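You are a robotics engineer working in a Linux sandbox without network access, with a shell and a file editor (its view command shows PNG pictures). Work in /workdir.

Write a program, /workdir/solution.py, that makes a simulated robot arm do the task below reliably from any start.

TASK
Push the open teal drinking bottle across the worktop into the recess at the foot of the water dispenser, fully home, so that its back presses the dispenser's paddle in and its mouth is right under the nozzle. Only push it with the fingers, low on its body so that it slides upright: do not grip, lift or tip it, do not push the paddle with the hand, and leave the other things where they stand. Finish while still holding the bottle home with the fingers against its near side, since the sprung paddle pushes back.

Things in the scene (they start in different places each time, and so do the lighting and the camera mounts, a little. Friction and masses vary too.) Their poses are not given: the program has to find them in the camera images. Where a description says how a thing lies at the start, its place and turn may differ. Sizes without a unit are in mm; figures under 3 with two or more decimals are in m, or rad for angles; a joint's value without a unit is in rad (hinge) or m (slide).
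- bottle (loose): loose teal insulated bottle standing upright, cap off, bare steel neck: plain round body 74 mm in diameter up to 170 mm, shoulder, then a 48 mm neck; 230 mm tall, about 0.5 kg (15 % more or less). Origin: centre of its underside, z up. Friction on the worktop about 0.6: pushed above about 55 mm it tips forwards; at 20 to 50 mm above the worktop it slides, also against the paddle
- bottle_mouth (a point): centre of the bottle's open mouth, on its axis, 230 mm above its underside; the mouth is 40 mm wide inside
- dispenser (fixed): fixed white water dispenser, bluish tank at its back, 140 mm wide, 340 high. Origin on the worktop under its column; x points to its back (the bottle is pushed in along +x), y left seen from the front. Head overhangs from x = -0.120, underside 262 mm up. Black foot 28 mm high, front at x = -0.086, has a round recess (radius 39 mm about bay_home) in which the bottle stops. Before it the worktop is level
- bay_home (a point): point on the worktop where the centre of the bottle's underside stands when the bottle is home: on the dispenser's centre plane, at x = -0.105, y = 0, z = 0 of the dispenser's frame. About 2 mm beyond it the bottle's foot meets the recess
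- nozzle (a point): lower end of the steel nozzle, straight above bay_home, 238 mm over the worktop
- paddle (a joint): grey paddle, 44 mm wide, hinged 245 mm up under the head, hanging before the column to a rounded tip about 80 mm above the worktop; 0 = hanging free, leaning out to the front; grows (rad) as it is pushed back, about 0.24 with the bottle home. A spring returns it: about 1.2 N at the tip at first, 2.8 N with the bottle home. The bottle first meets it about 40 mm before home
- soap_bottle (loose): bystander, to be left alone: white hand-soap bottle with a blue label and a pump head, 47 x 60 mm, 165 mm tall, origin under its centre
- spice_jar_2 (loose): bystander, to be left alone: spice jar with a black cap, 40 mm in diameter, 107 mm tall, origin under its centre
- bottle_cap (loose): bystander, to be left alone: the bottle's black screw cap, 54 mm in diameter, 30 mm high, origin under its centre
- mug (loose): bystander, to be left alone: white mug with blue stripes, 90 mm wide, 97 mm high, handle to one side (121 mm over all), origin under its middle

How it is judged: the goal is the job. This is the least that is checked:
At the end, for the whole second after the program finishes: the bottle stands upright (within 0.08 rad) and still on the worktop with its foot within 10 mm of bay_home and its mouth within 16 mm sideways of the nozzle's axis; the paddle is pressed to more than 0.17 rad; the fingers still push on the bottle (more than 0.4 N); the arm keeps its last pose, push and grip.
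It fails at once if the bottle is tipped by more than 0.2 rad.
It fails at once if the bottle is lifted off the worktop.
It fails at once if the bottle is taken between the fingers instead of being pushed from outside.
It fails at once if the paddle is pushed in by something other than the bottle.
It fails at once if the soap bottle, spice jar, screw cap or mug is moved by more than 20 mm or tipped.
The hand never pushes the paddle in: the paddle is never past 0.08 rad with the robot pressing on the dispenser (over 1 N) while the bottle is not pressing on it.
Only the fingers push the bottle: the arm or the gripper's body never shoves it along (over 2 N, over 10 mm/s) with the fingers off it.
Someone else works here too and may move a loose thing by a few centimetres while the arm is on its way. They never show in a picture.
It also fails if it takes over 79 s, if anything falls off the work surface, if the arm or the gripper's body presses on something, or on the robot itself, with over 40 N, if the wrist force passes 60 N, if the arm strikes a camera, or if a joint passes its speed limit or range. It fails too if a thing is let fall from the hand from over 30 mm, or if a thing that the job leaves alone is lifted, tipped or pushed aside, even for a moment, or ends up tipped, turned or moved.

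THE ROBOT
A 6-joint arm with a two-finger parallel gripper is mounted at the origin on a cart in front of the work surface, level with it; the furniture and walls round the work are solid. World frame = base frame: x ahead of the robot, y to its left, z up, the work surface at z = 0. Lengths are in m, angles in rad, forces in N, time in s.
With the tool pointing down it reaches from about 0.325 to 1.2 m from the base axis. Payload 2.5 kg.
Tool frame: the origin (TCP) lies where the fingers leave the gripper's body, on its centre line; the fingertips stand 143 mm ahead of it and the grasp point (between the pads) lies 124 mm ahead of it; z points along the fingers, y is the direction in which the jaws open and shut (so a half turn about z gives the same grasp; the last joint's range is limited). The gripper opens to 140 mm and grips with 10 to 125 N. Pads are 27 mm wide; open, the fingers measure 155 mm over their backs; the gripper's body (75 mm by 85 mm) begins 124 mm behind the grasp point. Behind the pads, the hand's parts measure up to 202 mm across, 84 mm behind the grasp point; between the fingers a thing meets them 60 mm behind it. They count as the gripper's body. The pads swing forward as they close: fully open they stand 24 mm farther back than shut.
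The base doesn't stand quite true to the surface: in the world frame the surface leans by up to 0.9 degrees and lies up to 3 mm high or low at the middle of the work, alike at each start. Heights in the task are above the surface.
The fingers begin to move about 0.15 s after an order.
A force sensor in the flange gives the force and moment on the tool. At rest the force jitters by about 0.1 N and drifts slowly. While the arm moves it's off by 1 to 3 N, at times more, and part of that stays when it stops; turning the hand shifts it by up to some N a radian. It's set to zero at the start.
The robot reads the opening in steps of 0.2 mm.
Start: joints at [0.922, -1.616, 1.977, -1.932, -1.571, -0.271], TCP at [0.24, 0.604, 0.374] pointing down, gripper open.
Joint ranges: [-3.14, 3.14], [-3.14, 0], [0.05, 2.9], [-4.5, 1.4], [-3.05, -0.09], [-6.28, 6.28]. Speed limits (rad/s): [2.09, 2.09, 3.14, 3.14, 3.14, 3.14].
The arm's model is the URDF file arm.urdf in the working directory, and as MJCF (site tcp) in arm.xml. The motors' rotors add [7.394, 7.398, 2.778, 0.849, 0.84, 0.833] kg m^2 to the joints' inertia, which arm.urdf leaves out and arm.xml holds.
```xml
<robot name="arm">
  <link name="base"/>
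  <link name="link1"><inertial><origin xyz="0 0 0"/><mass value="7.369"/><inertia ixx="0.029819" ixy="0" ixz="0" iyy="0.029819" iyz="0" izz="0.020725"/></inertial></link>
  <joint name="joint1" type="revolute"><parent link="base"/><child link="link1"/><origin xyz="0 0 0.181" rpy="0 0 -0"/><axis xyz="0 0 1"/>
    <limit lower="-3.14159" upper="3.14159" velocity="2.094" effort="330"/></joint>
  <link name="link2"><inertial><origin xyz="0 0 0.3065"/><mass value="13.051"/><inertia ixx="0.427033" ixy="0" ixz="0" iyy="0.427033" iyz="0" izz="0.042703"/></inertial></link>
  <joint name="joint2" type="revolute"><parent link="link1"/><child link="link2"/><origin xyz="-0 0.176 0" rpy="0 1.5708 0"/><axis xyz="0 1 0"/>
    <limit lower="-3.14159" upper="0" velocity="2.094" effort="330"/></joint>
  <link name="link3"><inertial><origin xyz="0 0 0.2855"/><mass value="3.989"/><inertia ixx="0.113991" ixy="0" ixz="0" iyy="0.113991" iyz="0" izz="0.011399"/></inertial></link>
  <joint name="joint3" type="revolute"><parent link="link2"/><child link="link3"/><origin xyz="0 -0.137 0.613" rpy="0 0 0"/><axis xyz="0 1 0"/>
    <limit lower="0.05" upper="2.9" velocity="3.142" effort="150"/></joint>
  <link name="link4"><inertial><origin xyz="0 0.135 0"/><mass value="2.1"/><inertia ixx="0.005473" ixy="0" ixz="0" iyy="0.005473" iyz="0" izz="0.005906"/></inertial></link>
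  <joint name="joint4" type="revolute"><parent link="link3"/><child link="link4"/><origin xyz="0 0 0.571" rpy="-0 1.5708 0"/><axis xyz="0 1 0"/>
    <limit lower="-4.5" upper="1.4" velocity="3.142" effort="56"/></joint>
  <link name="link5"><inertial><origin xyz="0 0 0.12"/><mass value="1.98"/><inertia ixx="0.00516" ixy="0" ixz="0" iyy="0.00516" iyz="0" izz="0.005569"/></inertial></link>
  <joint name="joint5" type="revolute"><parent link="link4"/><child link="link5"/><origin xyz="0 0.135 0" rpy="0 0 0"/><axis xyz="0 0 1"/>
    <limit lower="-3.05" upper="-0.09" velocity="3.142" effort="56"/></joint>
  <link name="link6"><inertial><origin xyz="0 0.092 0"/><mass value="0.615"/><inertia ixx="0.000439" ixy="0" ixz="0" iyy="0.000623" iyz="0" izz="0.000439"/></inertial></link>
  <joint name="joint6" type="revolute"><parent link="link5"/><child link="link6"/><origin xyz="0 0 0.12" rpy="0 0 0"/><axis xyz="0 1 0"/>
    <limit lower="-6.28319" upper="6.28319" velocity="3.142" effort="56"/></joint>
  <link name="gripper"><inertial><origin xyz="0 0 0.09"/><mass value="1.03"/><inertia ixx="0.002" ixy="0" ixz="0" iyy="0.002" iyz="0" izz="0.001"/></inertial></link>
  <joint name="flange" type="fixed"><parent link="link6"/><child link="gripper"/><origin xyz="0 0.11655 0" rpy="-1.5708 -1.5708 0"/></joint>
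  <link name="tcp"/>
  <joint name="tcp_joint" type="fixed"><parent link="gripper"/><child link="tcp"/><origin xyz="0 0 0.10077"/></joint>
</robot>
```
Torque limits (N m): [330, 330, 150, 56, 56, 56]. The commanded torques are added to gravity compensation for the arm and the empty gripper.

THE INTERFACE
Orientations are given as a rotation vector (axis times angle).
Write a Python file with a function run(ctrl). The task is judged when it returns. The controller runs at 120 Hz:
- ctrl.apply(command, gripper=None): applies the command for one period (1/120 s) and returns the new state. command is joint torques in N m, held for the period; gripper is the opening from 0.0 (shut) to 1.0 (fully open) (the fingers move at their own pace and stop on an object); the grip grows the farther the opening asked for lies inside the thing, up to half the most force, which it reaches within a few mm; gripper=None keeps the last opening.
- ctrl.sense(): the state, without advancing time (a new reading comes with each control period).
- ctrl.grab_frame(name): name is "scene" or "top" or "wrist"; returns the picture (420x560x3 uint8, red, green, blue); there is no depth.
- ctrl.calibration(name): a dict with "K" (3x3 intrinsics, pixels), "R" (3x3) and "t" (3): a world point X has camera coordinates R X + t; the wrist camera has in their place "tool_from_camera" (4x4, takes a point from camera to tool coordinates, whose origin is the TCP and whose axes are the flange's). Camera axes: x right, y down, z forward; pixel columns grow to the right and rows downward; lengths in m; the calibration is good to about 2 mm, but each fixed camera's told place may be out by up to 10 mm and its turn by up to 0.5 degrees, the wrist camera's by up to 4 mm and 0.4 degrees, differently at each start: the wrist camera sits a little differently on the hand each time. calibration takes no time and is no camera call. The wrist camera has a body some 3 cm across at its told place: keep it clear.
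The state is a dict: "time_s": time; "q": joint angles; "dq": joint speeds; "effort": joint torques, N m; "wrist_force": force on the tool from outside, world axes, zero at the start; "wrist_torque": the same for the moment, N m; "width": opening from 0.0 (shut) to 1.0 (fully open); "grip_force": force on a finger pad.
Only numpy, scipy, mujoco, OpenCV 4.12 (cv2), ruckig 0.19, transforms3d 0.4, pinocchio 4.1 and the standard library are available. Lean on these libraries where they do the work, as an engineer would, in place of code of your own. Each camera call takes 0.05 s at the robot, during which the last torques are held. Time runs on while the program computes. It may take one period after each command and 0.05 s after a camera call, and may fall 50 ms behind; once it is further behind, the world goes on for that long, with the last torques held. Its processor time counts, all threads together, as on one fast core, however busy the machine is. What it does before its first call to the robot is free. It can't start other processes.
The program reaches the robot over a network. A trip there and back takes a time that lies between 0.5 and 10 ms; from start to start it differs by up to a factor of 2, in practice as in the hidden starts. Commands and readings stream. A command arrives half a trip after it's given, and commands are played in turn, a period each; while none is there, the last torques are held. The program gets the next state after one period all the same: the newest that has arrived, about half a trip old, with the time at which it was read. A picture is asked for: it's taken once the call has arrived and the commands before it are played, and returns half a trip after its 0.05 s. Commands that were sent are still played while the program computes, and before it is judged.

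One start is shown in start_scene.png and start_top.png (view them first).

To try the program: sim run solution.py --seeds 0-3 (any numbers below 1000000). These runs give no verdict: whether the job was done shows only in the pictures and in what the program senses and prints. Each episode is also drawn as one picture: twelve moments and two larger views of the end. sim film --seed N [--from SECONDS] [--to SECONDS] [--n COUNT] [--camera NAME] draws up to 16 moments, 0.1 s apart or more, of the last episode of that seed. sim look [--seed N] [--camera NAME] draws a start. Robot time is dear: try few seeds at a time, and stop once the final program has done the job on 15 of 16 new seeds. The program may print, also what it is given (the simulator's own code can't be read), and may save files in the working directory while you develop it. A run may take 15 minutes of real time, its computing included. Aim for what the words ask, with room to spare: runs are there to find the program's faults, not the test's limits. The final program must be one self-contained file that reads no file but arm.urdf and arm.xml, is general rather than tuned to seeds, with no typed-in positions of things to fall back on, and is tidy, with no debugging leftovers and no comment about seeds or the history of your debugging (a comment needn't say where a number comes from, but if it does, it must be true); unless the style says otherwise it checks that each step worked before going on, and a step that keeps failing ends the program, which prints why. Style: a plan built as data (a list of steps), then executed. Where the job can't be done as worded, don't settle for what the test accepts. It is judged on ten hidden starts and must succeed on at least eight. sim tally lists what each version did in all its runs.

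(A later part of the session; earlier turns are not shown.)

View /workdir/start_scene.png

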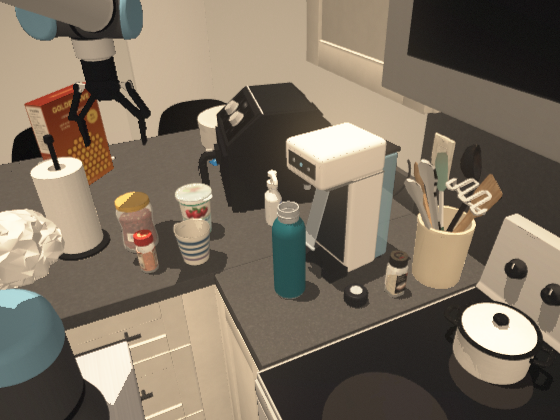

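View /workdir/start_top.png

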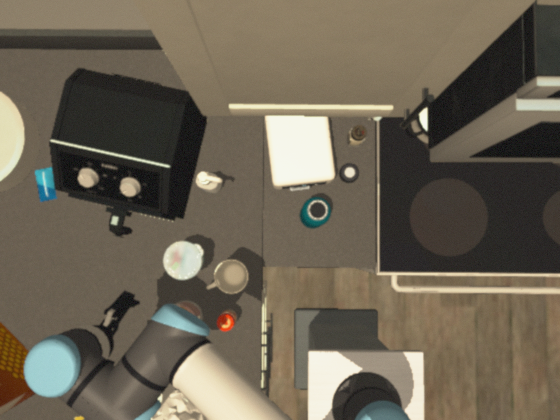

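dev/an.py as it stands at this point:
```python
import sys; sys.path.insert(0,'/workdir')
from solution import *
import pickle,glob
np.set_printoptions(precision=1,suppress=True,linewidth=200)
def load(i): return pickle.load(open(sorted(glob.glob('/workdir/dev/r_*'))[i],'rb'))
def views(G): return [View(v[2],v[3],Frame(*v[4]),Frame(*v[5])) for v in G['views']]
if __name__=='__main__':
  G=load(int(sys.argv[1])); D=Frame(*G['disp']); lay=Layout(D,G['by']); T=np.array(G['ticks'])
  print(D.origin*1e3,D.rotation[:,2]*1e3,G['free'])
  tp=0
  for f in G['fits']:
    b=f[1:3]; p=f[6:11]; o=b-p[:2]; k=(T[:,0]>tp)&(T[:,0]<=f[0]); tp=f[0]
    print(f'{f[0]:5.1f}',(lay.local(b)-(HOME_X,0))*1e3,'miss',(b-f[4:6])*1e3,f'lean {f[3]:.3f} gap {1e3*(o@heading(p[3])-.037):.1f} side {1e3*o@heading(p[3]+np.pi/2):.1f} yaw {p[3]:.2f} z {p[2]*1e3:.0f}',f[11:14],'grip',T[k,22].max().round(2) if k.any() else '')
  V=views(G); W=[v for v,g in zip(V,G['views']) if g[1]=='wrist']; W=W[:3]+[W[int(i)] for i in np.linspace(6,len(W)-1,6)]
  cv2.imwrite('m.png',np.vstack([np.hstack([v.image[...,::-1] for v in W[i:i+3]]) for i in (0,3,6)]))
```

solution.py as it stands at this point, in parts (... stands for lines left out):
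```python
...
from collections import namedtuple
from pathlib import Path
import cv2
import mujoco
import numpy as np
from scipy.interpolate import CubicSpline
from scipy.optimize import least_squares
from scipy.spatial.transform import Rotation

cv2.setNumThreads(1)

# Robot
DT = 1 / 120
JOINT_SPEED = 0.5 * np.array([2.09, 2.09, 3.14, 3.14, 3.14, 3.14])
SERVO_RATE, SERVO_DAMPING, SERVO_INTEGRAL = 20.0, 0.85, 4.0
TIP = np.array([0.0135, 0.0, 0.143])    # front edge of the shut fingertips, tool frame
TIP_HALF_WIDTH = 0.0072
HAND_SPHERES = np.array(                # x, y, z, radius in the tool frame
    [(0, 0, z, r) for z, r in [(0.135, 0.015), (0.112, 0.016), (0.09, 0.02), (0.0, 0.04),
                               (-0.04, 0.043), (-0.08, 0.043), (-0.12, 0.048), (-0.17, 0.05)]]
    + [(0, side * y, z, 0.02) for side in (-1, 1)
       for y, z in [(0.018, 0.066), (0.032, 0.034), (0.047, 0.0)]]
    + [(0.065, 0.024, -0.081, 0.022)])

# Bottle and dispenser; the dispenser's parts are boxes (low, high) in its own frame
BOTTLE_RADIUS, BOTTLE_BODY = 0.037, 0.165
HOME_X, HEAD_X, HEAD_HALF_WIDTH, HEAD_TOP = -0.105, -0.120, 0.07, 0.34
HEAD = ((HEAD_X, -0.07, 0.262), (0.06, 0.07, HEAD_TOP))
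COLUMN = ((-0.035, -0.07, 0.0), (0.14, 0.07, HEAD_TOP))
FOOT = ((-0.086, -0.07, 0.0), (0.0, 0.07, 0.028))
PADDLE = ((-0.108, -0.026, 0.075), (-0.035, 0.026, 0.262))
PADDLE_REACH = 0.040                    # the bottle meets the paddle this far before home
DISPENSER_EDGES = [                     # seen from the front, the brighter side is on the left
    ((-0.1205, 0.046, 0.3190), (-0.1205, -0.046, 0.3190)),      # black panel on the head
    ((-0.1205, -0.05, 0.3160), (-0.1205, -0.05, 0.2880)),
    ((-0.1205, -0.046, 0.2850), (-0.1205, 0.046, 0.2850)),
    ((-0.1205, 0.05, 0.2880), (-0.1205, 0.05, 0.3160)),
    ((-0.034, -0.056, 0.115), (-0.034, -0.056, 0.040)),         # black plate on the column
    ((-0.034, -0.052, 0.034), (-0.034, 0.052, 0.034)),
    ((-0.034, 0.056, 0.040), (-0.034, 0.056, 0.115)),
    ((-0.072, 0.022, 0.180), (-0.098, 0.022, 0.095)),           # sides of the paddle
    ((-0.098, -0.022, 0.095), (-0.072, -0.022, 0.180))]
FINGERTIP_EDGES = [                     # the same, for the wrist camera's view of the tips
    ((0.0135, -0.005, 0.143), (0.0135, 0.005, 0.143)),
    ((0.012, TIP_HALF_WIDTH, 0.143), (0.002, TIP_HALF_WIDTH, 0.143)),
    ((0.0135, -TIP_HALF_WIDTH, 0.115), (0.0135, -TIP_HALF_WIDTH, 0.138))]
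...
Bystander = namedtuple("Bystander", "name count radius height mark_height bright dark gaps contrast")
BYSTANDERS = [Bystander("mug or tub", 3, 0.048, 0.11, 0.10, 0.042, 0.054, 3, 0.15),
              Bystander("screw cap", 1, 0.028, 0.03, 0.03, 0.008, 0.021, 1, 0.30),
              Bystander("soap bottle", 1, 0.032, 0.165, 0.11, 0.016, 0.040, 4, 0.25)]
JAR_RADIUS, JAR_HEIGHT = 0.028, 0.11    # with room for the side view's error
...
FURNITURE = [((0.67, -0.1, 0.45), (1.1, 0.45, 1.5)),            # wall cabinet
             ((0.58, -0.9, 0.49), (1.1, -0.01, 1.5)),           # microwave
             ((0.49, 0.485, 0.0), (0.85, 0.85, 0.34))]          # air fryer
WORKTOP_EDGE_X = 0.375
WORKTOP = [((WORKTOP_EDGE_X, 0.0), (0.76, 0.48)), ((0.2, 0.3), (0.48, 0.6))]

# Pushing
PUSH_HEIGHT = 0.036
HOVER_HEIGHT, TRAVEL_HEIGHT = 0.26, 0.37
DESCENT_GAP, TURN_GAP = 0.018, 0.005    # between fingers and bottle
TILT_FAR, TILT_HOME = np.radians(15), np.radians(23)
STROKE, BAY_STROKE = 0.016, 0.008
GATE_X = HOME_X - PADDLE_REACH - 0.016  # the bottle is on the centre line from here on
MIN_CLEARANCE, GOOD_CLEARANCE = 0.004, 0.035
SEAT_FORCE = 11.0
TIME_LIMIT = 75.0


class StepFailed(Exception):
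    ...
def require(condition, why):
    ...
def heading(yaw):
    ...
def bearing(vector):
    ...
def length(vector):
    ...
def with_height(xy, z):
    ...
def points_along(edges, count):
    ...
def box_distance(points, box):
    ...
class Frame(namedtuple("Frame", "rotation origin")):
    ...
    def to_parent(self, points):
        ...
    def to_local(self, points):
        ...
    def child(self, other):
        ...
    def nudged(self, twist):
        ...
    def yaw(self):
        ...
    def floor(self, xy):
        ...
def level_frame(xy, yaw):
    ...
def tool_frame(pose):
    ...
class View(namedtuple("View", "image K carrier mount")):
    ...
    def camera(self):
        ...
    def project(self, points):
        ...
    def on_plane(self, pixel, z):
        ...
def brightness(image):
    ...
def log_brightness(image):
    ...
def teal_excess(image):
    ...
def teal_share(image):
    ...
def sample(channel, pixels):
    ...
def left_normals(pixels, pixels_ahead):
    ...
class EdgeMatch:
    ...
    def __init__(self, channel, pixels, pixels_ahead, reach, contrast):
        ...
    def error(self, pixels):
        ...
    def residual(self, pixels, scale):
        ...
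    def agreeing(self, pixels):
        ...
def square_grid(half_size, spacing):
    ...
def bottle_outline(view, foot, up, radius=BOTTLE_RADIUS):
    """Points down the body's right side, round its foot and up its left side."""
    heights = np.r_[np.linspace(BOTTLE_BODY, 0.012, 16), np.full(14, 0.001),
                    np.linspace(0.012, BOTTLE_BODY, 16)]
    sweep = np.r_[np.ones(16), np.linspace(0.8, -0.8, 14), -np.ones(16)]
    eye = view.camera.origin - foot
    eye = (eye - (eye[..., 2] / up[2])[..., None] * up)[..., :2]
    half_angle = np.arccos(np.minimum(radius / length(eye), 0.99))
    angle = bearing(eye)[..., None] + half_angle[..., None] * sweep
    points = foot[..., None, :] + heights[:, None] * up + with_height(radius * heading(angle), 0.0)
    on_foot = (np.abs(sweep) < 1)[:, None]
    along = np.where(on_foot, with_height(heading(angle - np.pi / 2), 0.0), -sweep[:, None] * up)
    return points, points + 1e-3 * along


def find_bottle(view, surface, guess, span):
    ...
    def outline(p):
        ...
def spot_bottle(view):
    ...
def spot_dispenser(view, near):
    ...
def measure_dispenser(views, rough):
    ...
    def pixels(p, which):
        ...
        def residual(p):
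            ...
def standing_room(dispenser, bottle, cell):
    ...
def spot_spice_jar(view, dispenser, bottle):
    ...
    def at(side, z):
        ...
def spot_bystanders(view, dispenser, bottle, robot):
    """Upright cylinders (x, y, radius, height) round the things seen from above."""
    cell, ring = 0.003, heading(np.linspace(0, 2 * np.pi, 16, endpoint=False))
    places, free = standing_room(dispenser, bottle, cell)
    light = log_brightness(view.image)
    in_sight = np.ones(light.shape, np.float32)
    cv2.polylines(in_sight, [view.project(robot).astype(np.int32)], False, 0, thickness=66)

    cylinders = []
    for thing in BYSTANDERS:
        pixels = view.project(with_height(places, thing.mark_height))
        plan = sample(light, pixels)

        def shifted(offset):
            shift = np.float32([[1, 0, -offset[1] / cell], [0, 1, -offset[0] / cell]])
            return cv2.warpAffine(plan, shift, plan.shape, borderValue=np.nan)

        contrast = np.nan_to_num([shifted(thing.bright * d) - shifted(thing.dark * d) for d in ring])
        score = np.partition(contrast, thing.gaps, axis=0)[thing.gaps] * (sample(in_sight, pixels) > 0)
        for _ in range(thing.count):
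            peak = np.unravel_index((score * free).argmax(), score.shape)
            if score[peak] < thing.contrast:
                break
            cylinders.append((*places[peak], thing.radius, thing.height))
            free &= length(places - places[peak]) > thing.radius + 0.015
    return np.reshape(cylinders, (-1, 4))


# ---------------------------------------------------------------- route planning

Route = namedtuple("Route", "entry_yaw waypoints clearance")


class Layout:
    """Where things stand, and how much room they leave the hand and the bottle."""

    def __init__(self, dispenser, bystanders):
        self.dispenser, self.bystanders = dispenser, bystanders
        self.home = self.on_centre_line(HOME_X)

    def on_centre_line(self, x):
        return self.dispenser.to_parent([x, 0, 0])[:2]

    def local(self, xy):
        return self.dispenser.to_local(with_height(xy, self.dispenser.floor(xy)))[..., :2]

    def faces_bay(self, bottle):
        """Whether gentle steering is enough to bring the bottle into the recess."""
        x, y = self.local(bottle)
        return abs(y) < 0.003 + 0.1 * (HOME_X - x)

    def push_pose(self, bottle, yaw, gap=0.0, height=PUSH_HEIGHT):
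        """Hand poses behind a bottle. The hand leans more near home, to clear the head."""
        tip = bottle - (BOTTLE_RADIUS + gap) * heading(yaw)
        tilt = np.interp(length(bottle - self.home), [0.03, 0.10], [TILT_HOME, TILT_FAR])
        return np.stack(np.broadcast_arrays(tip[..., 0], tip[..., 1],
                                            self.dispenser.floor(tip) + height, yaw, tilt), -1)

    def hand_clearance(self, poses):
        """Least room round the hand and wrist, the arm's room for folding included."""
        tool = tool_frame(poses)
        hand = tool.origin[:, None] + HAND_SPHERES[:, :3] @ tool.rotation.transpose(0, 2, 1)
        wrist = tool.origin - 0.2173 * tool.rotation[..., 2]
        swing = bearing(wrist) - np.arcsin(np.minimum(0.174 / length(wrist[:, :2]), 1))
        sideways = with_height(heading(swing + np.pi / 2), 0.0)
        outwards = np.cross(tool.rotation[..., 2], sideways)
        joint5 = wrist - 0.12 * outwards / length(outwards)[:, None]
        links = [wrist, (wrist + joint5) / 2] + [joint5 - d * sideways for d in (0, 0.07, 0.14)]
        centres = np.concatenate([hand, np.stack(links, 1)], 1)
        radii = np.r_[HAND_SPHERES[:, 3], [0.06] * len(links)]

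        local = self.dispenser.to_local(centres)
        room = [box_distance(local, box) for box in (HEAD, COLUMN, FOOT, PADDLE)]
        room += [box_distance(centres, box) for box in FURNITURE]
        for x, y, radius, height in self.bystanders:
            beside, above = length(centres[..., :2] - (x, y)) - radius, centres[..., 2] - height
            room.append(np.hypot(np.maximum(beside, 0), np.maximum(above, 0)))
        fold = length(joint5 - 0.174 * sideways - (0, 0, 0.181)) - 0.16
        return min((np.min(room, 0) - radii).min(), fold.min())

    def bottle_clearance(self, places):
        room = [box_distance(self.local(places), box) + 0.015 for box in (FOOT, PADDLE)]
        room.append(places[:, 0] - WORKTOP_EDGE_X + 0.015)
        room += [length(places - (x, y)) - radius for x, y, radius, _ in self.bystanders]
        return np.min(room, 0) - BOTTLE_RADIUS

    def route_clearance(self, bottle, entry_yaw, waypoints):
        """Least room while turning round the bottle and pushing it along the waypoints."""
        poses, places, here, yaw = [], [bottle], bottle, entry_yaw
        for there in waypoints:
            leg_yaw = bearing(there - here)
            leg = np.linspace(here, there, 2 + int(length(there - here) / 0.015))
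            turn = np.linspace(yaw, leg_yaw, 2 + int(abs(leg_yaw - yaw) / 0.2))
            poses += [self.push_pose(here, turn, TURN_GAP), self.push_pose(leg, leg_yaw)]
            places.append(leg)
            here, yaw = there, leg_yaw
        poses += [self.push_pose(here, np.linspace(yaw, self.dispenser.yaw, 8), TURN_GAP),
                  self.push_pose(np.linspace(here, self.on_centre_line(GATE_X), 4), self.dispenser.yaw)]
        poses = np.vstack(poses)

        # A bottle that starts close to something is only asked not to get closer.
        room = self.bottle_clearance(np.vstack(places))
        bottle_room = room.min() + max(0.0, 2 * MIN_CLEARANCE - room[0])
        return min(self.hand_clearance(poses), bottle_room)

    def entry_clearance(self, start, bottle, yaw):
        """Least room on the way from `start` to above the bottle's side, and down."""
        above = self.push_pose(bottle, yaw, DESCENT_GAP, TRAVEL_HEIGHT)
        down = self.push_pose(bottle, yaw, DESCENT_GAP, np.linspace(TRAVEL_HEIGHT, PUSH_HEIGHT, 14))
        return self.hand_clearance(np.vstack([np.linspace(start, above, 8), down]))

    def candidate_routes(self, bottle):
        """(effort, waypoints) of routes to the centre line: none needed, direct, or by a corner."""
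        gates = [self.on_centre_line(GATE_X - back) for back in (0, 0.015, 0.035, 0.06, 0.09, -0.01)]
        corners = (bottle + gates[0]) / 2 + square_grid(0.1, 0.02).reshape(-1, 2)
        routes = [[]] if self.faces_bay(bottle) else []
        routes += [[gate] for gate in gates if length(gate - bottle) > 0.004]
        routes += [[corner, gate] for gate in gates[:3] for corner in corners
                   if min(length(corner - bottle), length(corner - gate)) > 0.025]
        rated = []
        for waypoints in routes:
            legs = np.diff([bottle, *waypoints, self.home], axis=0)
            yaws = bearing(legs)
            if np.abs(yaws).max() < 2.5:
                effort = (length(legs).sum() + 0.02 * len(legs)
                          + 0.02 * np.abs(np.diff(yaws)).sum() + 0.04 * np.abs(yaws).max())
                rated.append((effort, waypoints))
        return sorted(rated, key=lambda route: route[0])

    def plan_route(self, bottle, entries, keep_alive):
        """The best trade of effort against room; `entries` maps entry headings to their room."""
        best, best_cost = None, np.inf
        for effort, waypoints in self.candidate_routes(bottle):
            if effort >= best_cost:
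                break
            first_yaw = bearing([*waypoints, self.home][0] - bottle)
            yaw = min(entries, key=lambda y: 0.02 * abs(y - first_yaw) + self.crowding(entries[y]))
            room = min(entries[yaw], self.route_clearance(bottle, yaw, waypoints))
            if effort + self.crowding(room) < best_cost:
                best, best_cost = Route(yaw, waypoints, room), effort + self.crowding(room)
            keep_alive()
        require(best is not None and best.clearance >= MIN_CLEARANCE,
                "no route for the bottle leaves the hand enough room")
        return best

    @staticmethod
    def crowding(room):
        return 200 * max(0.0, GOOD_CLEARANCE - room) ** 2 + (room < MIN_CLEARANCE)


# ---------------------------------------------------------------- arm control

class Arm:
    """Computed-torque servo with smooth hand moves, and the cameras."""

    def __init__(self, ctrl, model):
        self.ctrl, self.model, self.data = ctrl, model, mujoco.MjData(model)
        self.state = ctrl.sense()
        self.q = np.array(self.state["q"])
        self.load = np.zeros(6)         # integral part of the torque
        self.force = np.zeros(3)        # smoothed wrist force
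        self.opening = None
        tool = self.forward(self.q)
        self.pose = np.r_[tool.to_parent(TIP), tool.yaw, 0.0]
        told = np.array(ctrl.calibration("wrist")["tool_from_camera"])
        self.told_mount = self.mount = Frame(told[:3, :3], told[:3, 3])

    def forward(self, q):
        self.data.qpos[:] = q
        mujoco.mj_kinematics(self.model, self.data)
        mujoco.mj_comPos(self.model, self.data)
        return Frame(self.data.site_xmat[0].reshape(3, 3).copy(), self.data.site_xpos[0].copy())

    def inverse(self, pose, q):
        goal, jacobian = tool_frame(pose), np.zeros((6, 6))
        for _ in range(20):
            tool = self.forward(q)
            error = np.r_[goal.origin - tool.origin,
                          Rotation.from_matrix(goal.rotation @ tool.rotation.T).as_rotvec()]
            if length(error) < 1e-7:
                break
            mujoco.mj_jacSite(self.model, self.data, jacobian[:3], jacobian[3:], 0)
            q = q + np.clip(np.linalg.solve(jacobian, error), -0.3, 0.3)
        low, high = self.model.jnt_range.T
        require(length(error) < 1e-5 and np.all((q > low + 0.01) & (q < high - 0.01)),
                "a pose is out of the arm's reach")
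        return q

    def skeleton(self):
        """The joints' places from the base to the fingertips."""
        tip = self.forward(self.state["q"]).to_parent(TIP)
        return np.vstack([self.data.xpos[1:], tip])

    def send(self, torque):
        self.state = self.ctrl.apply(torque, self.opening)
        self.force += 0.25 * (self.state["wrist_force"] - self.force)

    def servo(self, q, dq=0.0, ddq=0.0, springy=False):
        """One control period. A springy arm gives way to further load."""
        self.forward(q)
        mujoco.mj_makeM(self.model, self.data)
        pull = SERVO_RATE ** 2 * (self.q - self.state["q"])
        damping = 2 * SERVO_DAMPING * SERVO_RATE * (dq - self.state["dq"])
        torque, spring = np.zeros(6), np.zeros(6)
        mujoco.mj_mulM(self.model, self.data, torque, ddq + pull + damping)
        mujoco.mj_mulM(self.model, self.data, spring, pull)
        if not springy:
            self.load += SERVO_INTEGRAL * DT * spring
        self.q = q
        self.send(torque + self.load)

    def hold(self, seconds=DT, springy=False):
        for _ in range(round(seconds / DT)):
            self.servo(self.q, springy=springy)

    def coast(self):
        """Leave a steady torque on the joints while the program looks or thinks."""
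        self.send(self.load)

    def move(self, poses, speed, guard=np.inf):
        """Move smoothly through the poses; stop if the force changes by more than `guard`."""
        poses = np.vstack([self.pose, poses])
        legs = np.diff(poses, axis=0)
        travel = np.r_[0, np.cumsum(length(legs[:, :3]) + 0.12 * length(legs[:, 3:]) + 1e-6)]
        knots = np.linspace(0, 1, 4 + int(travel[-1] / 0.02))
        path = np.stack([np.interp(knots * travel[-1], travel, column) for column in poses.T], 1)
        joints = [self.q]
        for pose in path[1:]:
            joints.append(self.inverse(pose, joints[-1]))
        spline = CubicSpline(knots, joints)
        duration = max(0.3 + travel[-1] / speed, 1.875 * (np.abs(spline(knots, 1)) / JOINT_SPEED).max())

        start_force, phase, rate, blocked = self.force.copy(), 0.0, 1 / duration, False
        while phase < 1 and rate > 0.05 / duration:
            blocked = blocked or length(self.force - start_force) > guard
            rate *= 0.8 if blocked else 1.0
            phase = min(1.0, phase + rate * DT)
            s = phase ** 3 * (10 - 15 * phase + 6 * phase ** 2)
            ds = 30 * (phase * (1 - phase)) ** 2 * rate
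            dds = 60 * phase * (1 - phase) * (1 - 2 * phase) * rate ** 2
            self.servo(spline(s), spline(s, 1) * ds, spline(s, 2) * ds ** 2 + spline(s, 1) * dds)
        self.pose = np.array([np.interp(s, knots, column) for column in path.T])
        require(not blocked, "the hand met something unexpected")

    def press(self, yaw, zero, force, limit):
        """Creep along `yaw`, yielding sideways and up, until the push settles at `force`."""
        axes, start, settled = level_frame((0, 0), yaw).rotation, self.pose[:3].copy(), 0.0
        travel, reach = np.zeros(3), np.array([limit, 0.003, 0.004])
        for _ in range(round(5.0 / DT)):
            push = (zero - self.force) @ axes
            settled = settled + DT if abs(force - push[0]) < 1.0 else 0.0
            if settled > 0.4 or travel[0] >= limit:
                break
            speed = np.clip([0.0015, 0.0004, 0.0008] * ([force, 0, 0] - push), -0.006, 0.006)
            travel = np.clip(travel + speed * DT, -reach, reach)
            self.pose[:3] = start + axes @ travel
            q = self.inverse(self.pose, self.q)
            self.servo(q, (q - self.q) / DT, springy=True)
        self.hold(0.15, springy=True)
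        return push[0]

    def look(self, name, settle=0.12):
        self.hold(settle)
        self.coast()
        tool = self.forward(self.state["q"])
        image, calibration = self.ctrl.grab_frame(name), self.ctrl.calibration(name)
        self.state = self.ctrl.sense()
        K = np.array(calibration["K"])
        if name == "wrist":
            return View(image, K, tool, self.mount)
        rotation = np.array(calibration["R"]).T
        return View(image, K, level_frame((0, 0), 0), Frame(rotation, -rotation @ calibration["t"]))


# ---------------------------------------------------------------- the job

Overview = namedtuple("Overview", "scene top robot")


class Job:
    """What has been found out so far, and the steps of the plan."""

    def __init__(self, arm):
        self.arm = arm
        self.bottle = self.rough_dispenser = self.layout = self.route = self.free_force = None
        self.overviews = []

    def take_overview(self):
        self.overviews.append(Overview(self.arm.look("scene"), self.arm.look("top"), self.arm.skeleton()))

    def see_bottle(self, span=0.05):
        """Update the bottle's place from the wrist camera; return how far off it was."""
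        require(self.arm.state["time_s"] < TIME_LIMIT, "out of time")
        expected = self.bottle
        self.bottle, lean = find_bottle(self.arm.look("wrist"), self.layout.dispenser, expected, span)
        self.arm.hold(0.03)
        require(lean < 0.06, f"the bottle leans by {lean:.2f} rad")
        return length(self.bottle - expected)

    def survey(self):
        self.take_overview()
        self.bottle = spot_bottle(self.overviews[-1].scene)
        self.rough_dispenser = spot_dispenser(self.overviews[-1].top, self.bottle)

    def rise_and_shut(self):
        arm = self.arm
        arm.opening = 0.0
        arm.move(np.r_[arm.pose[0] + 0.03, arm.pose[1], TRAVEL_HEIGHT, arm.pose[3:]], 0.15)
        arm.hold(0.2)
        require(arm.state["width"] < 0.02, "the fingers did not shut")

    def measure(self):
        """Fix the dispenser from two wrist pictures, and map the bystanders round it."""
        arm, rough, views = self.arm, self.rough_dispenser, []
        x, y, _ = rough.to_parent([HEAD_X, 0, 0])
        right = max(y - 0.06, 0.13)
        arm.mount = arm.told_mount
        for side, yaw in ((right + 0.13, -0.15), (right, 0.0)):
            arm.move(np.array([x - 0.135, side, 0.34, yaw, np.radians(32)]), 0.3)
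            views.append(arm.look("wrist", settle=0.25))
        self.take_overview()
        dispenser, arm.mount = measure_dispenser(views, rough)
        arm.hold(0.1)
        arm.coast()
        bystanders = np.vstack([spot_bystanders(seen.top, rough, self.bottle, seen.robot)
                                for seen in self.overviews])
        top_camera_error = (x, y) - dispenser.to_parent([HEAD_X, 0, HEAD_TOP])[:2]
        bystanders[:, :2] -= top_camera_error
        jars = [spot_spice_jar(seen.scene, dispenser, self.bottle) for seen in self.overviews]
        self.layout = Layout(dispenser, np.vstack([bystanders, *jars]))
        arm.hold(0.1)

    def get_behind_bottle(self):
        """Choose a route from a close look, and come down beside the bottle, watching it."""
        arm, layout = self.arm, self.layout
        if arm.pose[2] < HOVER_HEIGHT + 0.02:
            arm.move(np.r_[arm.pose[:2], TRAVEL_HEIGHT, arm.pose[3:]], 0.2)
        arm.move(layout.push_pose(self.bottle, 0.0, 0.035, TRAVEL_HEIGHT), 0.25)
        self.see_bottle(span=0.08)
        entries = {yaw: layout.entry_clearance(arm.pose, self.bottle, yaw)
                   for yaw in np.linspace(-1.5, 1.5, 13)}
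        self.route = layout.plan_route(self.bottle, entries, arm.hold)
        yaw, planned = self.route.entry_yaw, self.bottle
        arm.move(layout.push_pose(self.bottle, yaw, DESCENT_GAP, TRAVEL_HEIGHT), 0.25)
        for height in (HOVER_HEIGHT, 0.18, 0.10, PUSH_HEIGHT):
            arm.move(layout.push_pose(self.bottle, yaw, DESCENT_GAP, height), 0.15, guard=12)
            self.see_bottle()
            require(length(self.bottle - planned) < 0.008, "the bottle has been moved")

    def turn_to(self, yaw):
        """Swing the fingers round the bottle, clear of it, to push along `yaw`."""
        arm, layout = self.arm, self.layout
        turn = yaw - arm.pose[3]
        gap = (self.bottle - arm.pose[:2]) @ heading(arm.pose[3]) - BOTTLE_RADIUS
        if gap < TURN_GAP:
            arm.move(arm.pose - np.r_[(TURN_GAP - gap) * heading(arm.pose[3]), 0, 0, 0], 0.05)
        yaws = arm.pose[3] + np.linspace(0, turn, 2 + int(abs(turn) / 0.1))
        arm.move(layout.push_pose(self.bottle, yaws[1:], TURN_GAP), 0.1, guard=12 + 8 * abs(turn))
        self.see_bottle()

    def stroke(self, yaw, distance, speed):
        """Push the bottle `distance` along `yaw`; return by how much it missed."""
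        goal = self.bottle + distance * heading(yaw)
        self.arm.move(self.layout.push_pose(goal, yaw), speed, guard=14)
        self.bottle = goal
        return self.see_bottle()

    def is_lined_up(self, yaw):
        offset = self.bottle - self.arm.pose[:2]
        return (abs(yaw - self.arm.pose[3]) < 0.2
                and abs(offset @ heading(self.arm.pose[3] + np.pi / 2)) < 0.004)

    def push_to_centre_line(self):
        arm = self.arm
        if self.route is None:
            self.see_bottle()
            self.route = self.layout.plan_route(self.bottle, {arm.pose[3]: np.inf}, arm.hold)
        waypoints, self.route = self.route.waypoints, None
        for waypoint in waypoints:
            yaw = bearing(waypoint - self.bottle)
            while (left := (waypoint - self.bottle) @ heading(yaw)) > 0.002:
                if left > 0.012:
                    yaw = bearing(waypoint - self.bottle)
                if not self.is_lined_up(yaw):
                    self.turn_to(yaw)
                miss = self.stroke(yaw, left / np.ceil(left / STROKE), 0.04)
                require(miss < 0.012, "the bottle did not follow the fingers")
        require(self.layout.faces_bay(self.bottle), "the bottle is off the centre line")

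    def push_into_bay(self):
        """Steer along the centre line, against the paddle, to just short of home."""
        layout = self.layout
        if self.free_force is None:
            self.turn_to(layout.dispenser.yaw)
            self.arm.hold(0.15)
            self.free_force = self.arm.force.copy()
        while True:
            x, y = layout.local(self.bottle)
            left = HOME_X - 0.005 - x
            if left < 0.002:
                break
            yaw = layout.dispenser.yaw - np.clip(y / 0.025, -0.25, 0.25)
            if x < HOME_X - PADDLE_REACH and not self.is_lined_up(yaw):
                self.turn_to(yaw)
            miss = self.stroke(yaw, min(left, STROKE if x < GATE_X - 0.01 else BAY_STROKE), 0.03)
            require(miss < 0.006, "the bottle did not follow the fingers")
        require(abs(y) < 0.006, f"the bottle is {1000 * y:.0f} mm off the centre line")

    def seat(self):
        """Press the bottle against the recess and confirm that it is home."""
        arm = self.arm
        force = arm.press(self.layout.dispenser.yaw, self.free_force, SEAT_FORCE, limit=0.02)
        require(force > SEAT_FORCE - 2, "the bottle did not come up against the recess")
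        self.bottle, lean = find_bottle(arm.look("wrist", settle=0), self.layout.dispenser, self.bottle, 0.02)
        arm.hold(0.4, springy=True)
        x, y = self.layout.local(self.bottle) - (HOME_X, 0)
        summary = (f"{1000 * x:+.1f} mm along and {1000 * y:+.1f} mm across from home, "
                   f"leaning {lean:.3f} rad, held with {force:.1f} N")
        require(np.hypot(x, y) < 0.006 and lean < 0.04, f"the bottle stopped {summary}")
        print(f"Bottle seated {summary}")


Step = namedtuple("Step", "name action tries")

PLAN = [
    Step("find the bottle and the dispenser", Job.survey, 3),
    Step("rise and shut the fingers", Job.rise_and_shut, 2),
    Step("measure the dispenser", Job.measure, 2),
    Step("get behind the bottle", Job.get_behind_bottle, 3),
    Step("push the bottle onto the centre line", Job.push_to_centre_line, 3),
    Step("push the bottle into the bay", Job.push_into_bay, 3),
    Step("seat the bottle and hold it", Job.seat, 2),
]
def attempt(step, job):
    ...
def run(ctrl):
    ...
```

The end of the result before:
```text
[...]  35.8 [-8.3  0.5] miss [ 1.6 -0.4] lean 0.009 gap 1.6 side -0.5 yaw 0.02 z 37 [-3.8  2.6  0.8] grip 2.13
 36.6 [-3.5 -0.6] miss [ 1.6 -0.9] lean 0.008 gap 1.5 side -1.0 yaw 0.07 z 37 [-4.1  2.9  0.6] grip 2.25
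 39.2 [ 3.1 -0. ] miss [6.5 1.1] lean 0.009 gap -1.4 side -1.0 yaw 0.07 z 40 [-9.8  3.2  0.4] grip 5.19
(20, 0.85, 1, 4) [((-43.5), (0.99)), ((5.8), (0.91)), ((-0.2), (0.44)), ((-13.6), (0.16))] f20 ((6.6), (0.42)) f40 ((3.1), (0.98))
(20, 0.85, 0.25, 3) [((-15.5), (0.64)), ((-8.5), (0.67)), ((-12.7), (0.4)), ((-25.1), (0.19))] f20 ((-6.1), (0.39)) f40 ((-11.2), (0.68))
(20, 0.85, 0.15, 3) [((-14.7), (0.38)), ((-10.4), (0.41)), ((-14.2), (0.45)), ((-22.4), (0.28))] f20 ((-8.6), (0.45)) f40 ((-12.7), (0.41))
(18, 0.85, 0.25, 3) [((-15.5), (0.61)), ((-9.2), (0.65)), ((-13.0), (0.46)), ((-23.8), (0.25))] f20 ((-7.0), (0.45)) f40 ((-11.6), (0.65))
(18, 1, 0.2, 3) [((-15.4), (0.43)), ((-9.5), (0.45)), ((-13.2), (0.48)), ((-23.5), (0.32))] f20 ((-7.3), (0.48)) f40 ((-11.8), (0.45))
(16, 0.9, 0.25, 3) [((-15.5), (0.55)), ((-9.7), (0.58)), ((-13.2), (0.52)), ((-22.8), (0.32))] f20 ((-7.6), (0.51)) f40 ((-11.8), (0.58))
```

```bash
cd /workdir/dev; cat > cal.py <<'E'
from an import *
import solution as S
np.set_printoptions(precision=2)
for i in range(len(glob.glob('r_*'))):
    G=load(i)
    if 'disp' not in G: continue
    D=Frame(*G['disp']); V=[v for v,g in zip(views(G),G['views']) if g[1]=='wrist']
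    # dispenser edges
    model=points_along(DISPENSER_EDGES,12); tips=points_along(FINGERTIP_EDGES,6)
    for v in V[:2]:
        v=v._replace(mount=V[2].mount); px=[v.project(np.vstack([D.to_parent(model[k]),v.carrier.to_parent(tips[k])])) for k in (0,1)]
        m=EdgeMatch(brightness(v.image),*px,3,8); e=np.where(m.found,-m.error(px[0]),np.nan)
        print(i,'disp',np.nanmedian(e[:108].reshape(9,12),1),m.agreeing(px[0])[:108].reshape(9,12).sum(1),np.nanmedian(e[108:].reshape(3,6),1))
    out=[]
    for v in V[5:]:
        tip=v.carrier.to_parent(TIP); h=heading(v.carrier.yaw); b,_=find_bottle(v,D,tip[:2]+.04*h,.04)
        foot=np.r_[b,D.floor(b)]; px=[v.project(x) for x in bottle_outline(v,foot,D.rotation[:,2])]
        m=EdgeMatch(-teal_excess(v.image),*px,4,4); e=np.where(m.found,-m.error(px[0]),np.nan); out.append(e)
    print('bottle',np.nanmedian(out,0))
    e=[]
    for v in V[3:7]:
        px=[v.project(v.carrier.to_parent(tips[k])) for k in (0,1)]; m=EdgeMatch(brightness(v.image),*px,3,8); e.append(np.where(m.found,-m.error(px[0]),np.nan))
    print('tips',np.nanmedian(e,0))
v=V[5]; px=v.project(bottle_outline(v,np.r_[(b:=find_bottle(v,D,v.carrier.to_parent(TIP)[:2]+.05*heading(v.carrier.yaw),.04)[0]),D.floor(b)],D.rotation[:,2])[0])
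im=cv2.resize(v.image[:260,60:360,::-1],None,fx=5,fy=5,interpolation=cv2.INTER_CUBIC)
for p in px: cv2.circle(im,tuple(((p-(60,0))*5+2).round().astype(int).tolist()),2,(0,0,255),-1)
cv2.imwrite('m.png',im)
E
python -W ignore cal.py
```

View /workdir/dev/m.png

```text
0 disp [ 0.25 -0.14  0.09 -0.06  0.05 -0.36 -0.23  0.04 -0.52] [12 12 12 12 12  7 12 12 12] [-0.34 -0.18  0.21]
0 disp [ 0.06 -0.2   0.27 -0.17 -0.25 -0.15  0.03 -0.49  0.  ] [12 12 12 12 12  3 12 12  8] [ 0.23 -0.08 -0.2 ]
bottle [ 1.39  1.25  1.3   1.14  1.02  0.85  0.82  0.71  0.58  0.59  0.52  0.46  0.2   0.4   0.35  0.24 -0.16  0.01 -0.35 -0.07 -0.32 -0.03 -0.25  0.05 -0.09 -0.28 -0.29 -2.02 -0.13  0.04  0.34  0.36  0.36
  0.47  0.54  0.61  0.63  0.72  0.8   0.94  1.05  1.23  1.41  1.55  1.71  1.83]
tips [-0.13 -0.33 -0.67 -0.49 -0.41 -0.43 -0.12 -0.1  -0.18 -0.31 -0.35 -0.36 -0.15 -0.13  0.05 -0.06 -0.14 -0.15]
1 disp [ 0.48  0.12 -0.57 -0.13   nan -0.87 -0.34 -0.08 -0.85] [12 12 12 12  0  7 12 12  7] [ 0.04  0.06 -0.06]
1 disp [-0.82 -0.4   0.36 -0.06 -0.19 -0.03  0.04 -0.39 -0.21] [10 12 12 12 12  6 12 12 12] [-0.    0.01 -0.01]
bottle [ 0.85  0.65  0.65  0.57  0.51  0.56  0.51  0.48  0.42  0.43  0.34  0.32  0.31  0.2   0.23  0.17 -0.07 -0.04 -0.27 -0.01 -0.25 -0.18 -0.03 -0.27 -0.09 -0.03 -0.13 -0.58 -0.34  0.01  0.33  0.41  0.52
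  0.66  0.75  0.89  0.89  1.13  1.26  1.44  1.57  1.71  1.91  2.24  2.47  2.64]
tips [ 0.15  0.14 -0.07 -0.01  0.15  0.11  0.03  0.03 -0.09 -0.1   0.05 -0.11 -0.22 -0.23 -0.21 -0.17 -0.14 -0.24]
2 disp [-0.34 -0.22 -0.12 -0.42  0.18 -0.13 -0.51  0.05 -0.83] [12 12 12 12 12  7 12 12 12] [ 0.19  0.27 -0.12]
2 disp [-0.11 -0.51 -0.27 -0.21 -0.59 -0.43  0.07 -0.71  0.03] [12 12 12 12 12  7 12 12 12] [-0.3  -0.33 -0.1 ]
bottle [ 1.73  1.59  1.48  1.3   1.12  1.12  0.85  0.72  0.66  0.57  0.5   0.45  0.35  0.32  0.31  0.21 -0.03 -0.04  0.04 -0.06 -0.07 -0.14 -0.11 -0.02  0.07 -0.35 -0.91 -1.81 -0.18 -0.16  0.19  0.28  0.33
  0.44  0.5   0.5   0.52  0.58  0.66  0.79  0.87  1.02  1.28  1.47  1.65  1.4 ]
tips [-0.28 -0.23 -0.53 -0.29  0.32  0.32 -0.39 -0.29  0.02 -0.08 -0.21 -0.2  -0.22 -0.11 -0.15 -0.18 -0.23 -0.18]
```

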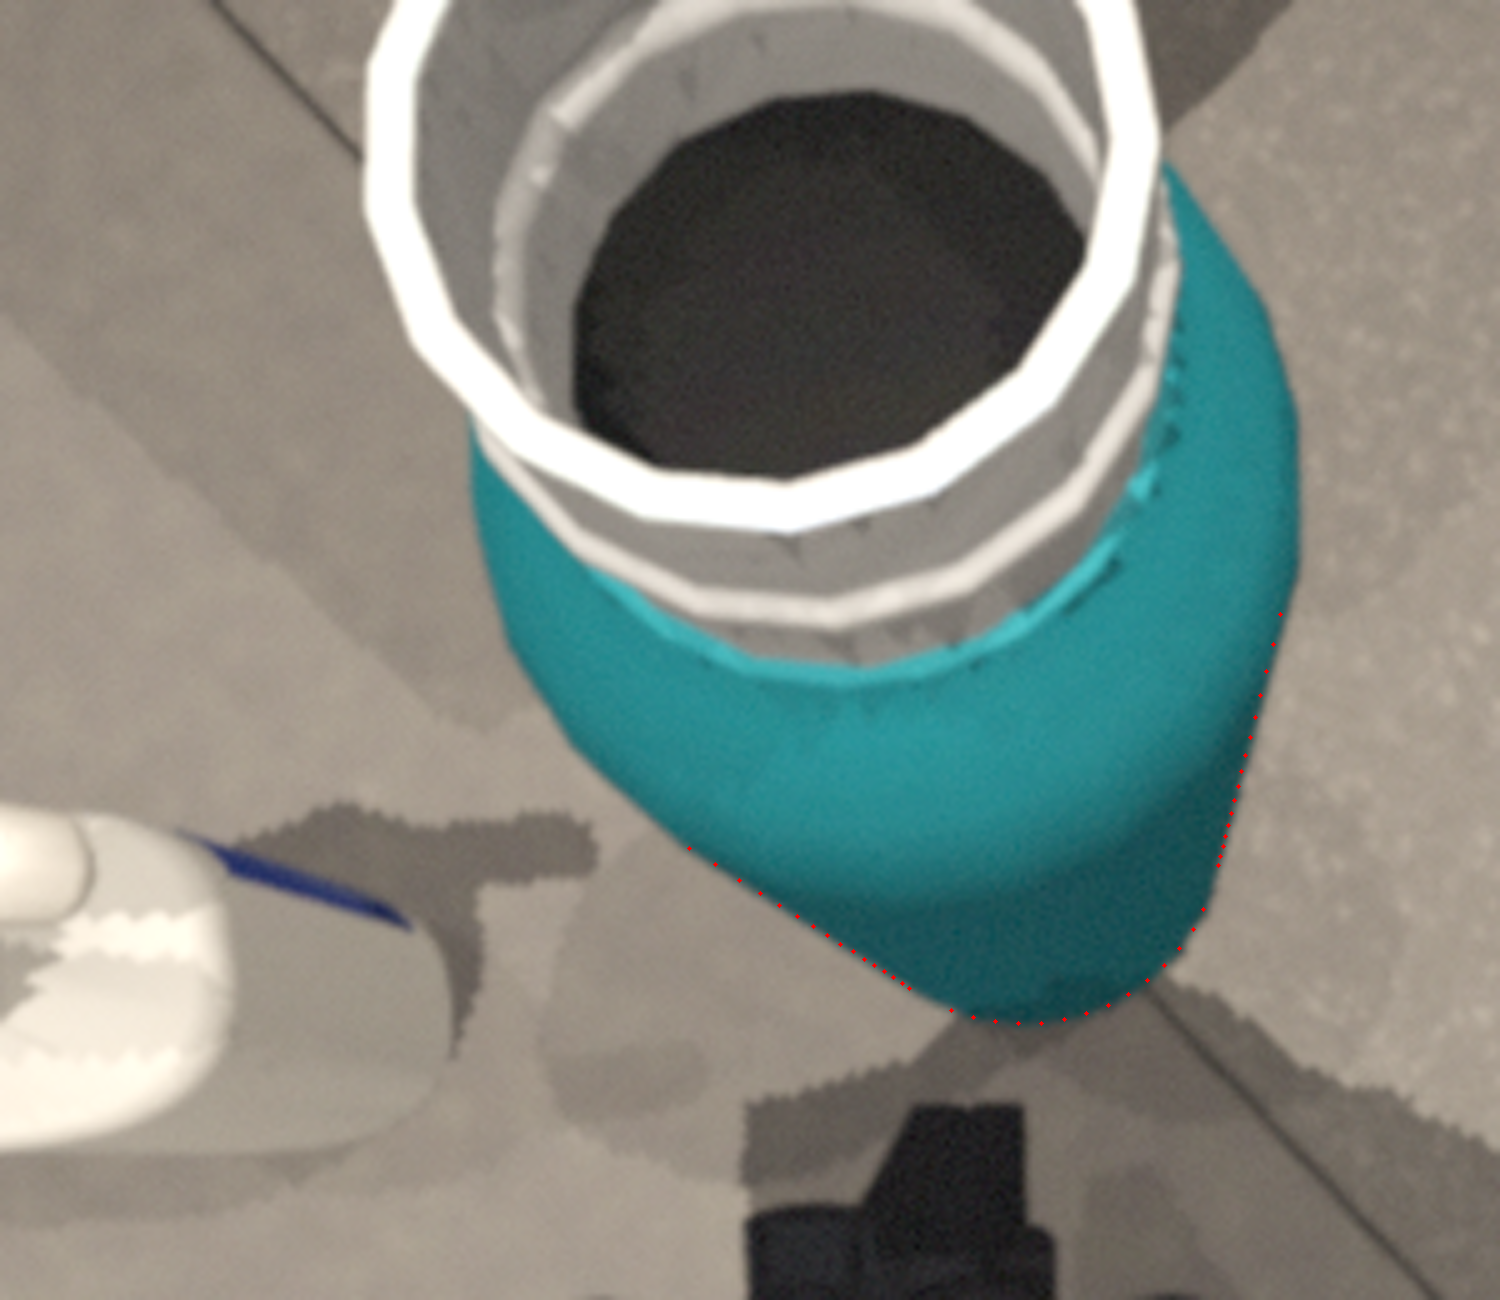

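```bash
cd /workdir; python - <<'E'
s=open('solution.py').read()
def rep(a,b):
    global s
    assert s.count(a)==1,a
    s=s.replace(a,b)
rep("SERVO_RATE, SERVO_DAMPING, SERVO_INTEGRAL = 20.0, 0.85, 4.0\n","SERVO_RATE, SERVO_DAMPING, SERVO_INTEGRAL = 18.0, 0.9, 3.0\nSPEED_TRUST = 0.22                      # weight of each speed reading in the speed estimate\n")
rep("BOTTLE_RADIUS, BOTTLE_BODY = 0.037, 0.165\n","BOTTLE_RADIUS, BOTTLE_BODY = 0.037, 0.165\nFOOT_ROUNDING = 0.001\n")
rep('''    points = foot[..., None, :] + heights[:, None] * up + with_height(radius * heading(angle), 0.0)
    on_foot = (np.abs(sweep) < 1)[:, None]
''','''    on_foot = (np.abs(sweep) < 1)[:, None]
    points = (foot[..., None, :] + heights[:, None] * up
              + with_height((radius - FOOT_ROUNDING * on_foot) * heading(angle), 0.0))
''')
rep("np.full(14, 0.001)","np.full(14, 0.003)")
rep('''        self.load = np.zeros(6)         # integral part of the torque
''','''        self.dq = np.zeros(6)           # estimated joint speeds
        self.load = np.zeros(6)         # integral part of the torque
''')
rep('''        """One control period. A springy arm gives way to further load."""
''','''        """One control period. A springy arm gives way to further load.

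        The damping acts on a speed predicted from the commands and only gently corrected
        by the readings: fed back raw and late, they would make the arm ring near 30 Hz.
        """
        self.dq += SPEED_TRUST * (self.state["dq"] - self.dq)
''')
rep('''        damping = 2 * SERVO_DAMPING * SERVO_RATE * (dq - self.state["dq"])
''','''        acceleration = ddq + pull + 2 * SERVO_DAMPING * SERVO_RATE * (dq - self.dq)
        self.dq += acceleration * DT
''')
rep("torque, ddq + pull + damping)","torque, acceleration)")
rep("stop if the force changes by more than `guard`.","back off if the force changes by more than `guard`.")
rep("duration = max(0.3 + travel[-1] / speed, 1.875 * (np.abs(spline(knots, 1)) / JOINT_SPEED).max())",
'''duration = max(0.25 + travel[-1] / speed,
                       1.875 * (np.abs(spline(knots, 1)) / JOINT_SPEED).max(),
                       np.sqrt(5.8 * np.abs(spline(knots, 1)).max() / JOINT_ACCELERATION))''')
rep("SERVO_RATE, SERVO_DAMPING, SERVO_INTEGRAL =","JOINT_ACCELERATION = 3.0\nSERVO_RATE, SERVO_DAMPING, SERVO_INTEGRAL =")
rep('''        self.pose = np.array([np.interp(s, knots, column) for column in path.T])
        require(not blocked, "the hand met something unexpected")
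''','''        self.pose = pose_at(s)
        if blocked:
            self.move(pose_at(s - 0.012 / travel[-1]), 0.1)
            raise StepFailed("the hand met something unexpected")
''')
rep('''        path = np.stack([np.interp(knots * travel[-1], travel, column) for column in poses.T], 1)
        joints = [self.q]
        for pose in path[1:]:
            joints.append(self.inverse(pose, joints[-1]))
''','''
        def pose_at(s):
            return np.array([np.interp(s * travel[-1], travel, column) for column in poses.T])

        joints = [self.q]
        for knot in knots[1:]:
            joints.append(self.inverse(pose_at(knot), joints[-1]))
''')
a=s.index("    def turn_to(self, yaw):"); b=s.index("    def seat(self):")
s=s[:a]+'''    def move_near_bottle(self, poses, speed, guard):
        poses = np.atleast_2d(poses)
        room = min(0.0, self.layout.hand_clearance(self.arm.pose[None]))
        require(self.layout.hand_clearance(poses) >= room, "there is no room for the hand")
        self.arm.move(poses, speed, guard)

    def line_up(self, yaw):
        """Swing the fingers round the bottle, clear of it, to push squarely along `yaw`."""
        arm = self.arm
        turn, ahead = yaw - arm.pose[3], heading(arm.pose[3])
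        gap = TURN_GAP if abs(turn) > 0.2 else AIM_GAP
        back = gap + BOTTLE_RADIUS - (self.bottle - arm.pose[:2]) @ ahead
        if back > 0:
            arm.move(arm.pose - np.r_[back * ahead, 0, 0, 0], 0.05)
        yaws = arm.pose[3] + np.linspace(0, turn, 2 + int(abs(turn) / 0.1))
        self.move_near_bottle(self.layout.push_pose(self.bottle, yaws[1:], gap), 0.1, 12 + 8 * abs(turn))
        if abs(turn) > 0.2:
            self.see_bottle()

    def off_centre(self):
        """How far the bottle stands to the left of the fingers' line of push."""
        return (self.bottle - self.arm.pose[:2]) @ heading(self.arm.pose[3] + np.pi / 2)

    def stroke(self, distance, speed, sideways=0.0):
        """Push the bottle straight on. Shifting the fingers rolls it about half as far."""
        ahead, left = heading(self.arm.pose[3] + np.array([0, np.pi / 2]))
        target = self.bottle + distance * ahead + (sideways - self.off_centre()) * left
        self.move_near_bottle(self.layout.push_pose(target, self.arm.pose[3]), speed, 14)
        self.bottle = self.bottle + distance * ahead + 0.5 * sideways * left
        require(self.see_bottle() < 0.008, "the bottle did not follow the fingers")

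    def push_to(self, goal, course):
        """Push until level with the goal, steering a little either side of the course."""
        while (left := (goal - self.bottle) @ heading(course)) > 0.002:
            astray = (goal - self.bottle) @ heading(course + np.pi / 2)
            require(abs(astray) < 0.012, "the bottle has left its route")
            limit = np.interp(self.route.clearance, [MIN_CLEARANCE, 0.02], [0.05, 0.2])
            yaw = course + np.clip(astray / max(left, 0.015), -limit, limit)
            if abs(yaw - self.arm.pose[3]) > 0.04 or abs(self.off_centre()) > 0.002:
                self.line_up(yaw)
            self.stroke(left / np.ceil(left / STROKE), 0.04)

    def push_to_centre_line(self):
        if self.route_used:
            self.see_bottle()
            self.route = self.layout.plan_route(self.bottle, {self.arm.pose[3]: np.inf}, self.arm.hold)
        self.route_used, corner = True, self.bottle
        for waypoint in self.route.waypoints:
            self.push_to(waypoint, bearing(waypoint - corner))
            corner = waypoint
        require(self.layout.faces_bay(self.bottle), "the bottle is off the centre line")

    def push_to_paddle(self):
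        """Face the dispenser and bring the bottle up to just short of the paddle."""
        layout = self.layout
        self.see_bottle()
        self.line_up(layout.dispenser.yaw)
        self.push_to(layout.on_centre_line(HOME_X - PADDLE_REACH - 0.003), layout.dispenser.yaw)
        self.line_up(layout.dispenser.yaw)
        self.arm.hold(0.2)
        self.free_force = self.arm.force.copy()
        require(layout.faces_bay(self.bottle), "the bottle is off the centre line")

    def push_into_bay(self):
        """Push against the paddle to just short of home, never letting go of the bottle."""
        self.see_bottle()
        while (left := HOME_X - 0.005 - self.layout.local(self.bottle)[0]) > 0.002:
            astray, off = self.layout.local(self.bottle)[1], self.off_centre()
            shift = np.clip(-1.5 * astray, 2 * (off - 0.004), 2 * (off + 0.004))
            self.stroke(left / np.ceil(left / BAY_STROKE), 0.03, np.clip(shift, -0.003, 0.003))
        astray = self.layout.local(self.bottle)[1]
        require(abs(astray) < 0.006, f"the bottle is {1000 * astray:.0f} mm off the centre line")

'''+s[b:]
rep("DESCENT_GAP, TURN_GAP = 0.018, 0.005    # between fingers and bottle","DESCENT_GAP, TURN_GAP, AIM_GAP = 0.018, 0.005, 0.002    # between fingers and bottle")
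rep("STROKE, BAY_STROKE = 0.016, 0.008","STROKE, BAY_STROKE = 0.02, 0.01")
rep("        self.overviews = []\n","        self.overviews, self.route_used = [], False\n")
rep('''    Step("push the bottle into the bay"''','''    Step("push the bottle up to the paddle", Job.push_to_paddle, 2),
    Step("push the bottle into the bay"''')
open('solution.py','w').write(s)
E
cd dev; cat > cal2.py <<'E'
from an import *
import solution as S
np.set_printoptions(precision=2)
for fr in (0,.0005,.001,.0015,.002):
  S.FOOT_ROUNDING=fr; o=[]
  for i in range(len(glob.glob('r_*'))):
    G=load(i)
    if 'disp' not in G: continue
    D=Frame(*G['disp']); V=[v for v,g in zip(views(G),G['views']) if g[1]=='wrist']; r=[]
    for v in V[8:-1]:
        tip=v.carrier.to_parent(TIP); h=heading(v.carrier.yaw); b,l=find_bottle(v,D,tip[:2]+.04*h,.04); r.append([(b-tip[:2])@h*1e3-37,l*1e3])
    o.append(np.median(r,0))
  print(fr,*o)
E
python cal2.py
```

```text
0 [0.73 5.95] [1.03 5.82] [1.5  3.73]
0.0005 [0.4  3.05] [0.71 3.73] [1.14 3.17]
0.001 [0.1  1.31] [0.39 3.13] [0.81 2.12]
0.0015 [-0.16  3.86] [0.05 4.52] [0.54 4.16]
Traceback (most recent call last):
  File "/workdir/dev/cal2.py", line 11, in <module>
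    tip=v.carrier.to_parent(TIP); h=heading(v.carrier.yaw); b,l=find_bottle(v,D,tip[:2]+.04*h,.04); r.append([(b-tip[:2])@h*1e3-37,l*1e3])
                                                                ~~~~~~~~~~~^^^^^^^^^^^^^^^^^^^^^^^
  File "/workdir/solution.py", line 287, in find_bottle
    require(min(right, left) >= 6 and foot >= 3, "the bottle's outline is not to be seen")
    ~~~~~~~^^^^^^^^^^^^^^^^^^^^^^^^^^^^^^^^^^^^^^^^^^^^^^^^^^^^^^^^^^^^^^^^^^^^^^^^^^^^^^^
  File "/workdir/solution.py", line 95, in require
    raise StepFailed(why)
solution.StepFailed: the bottle's outline is not to be seen
```

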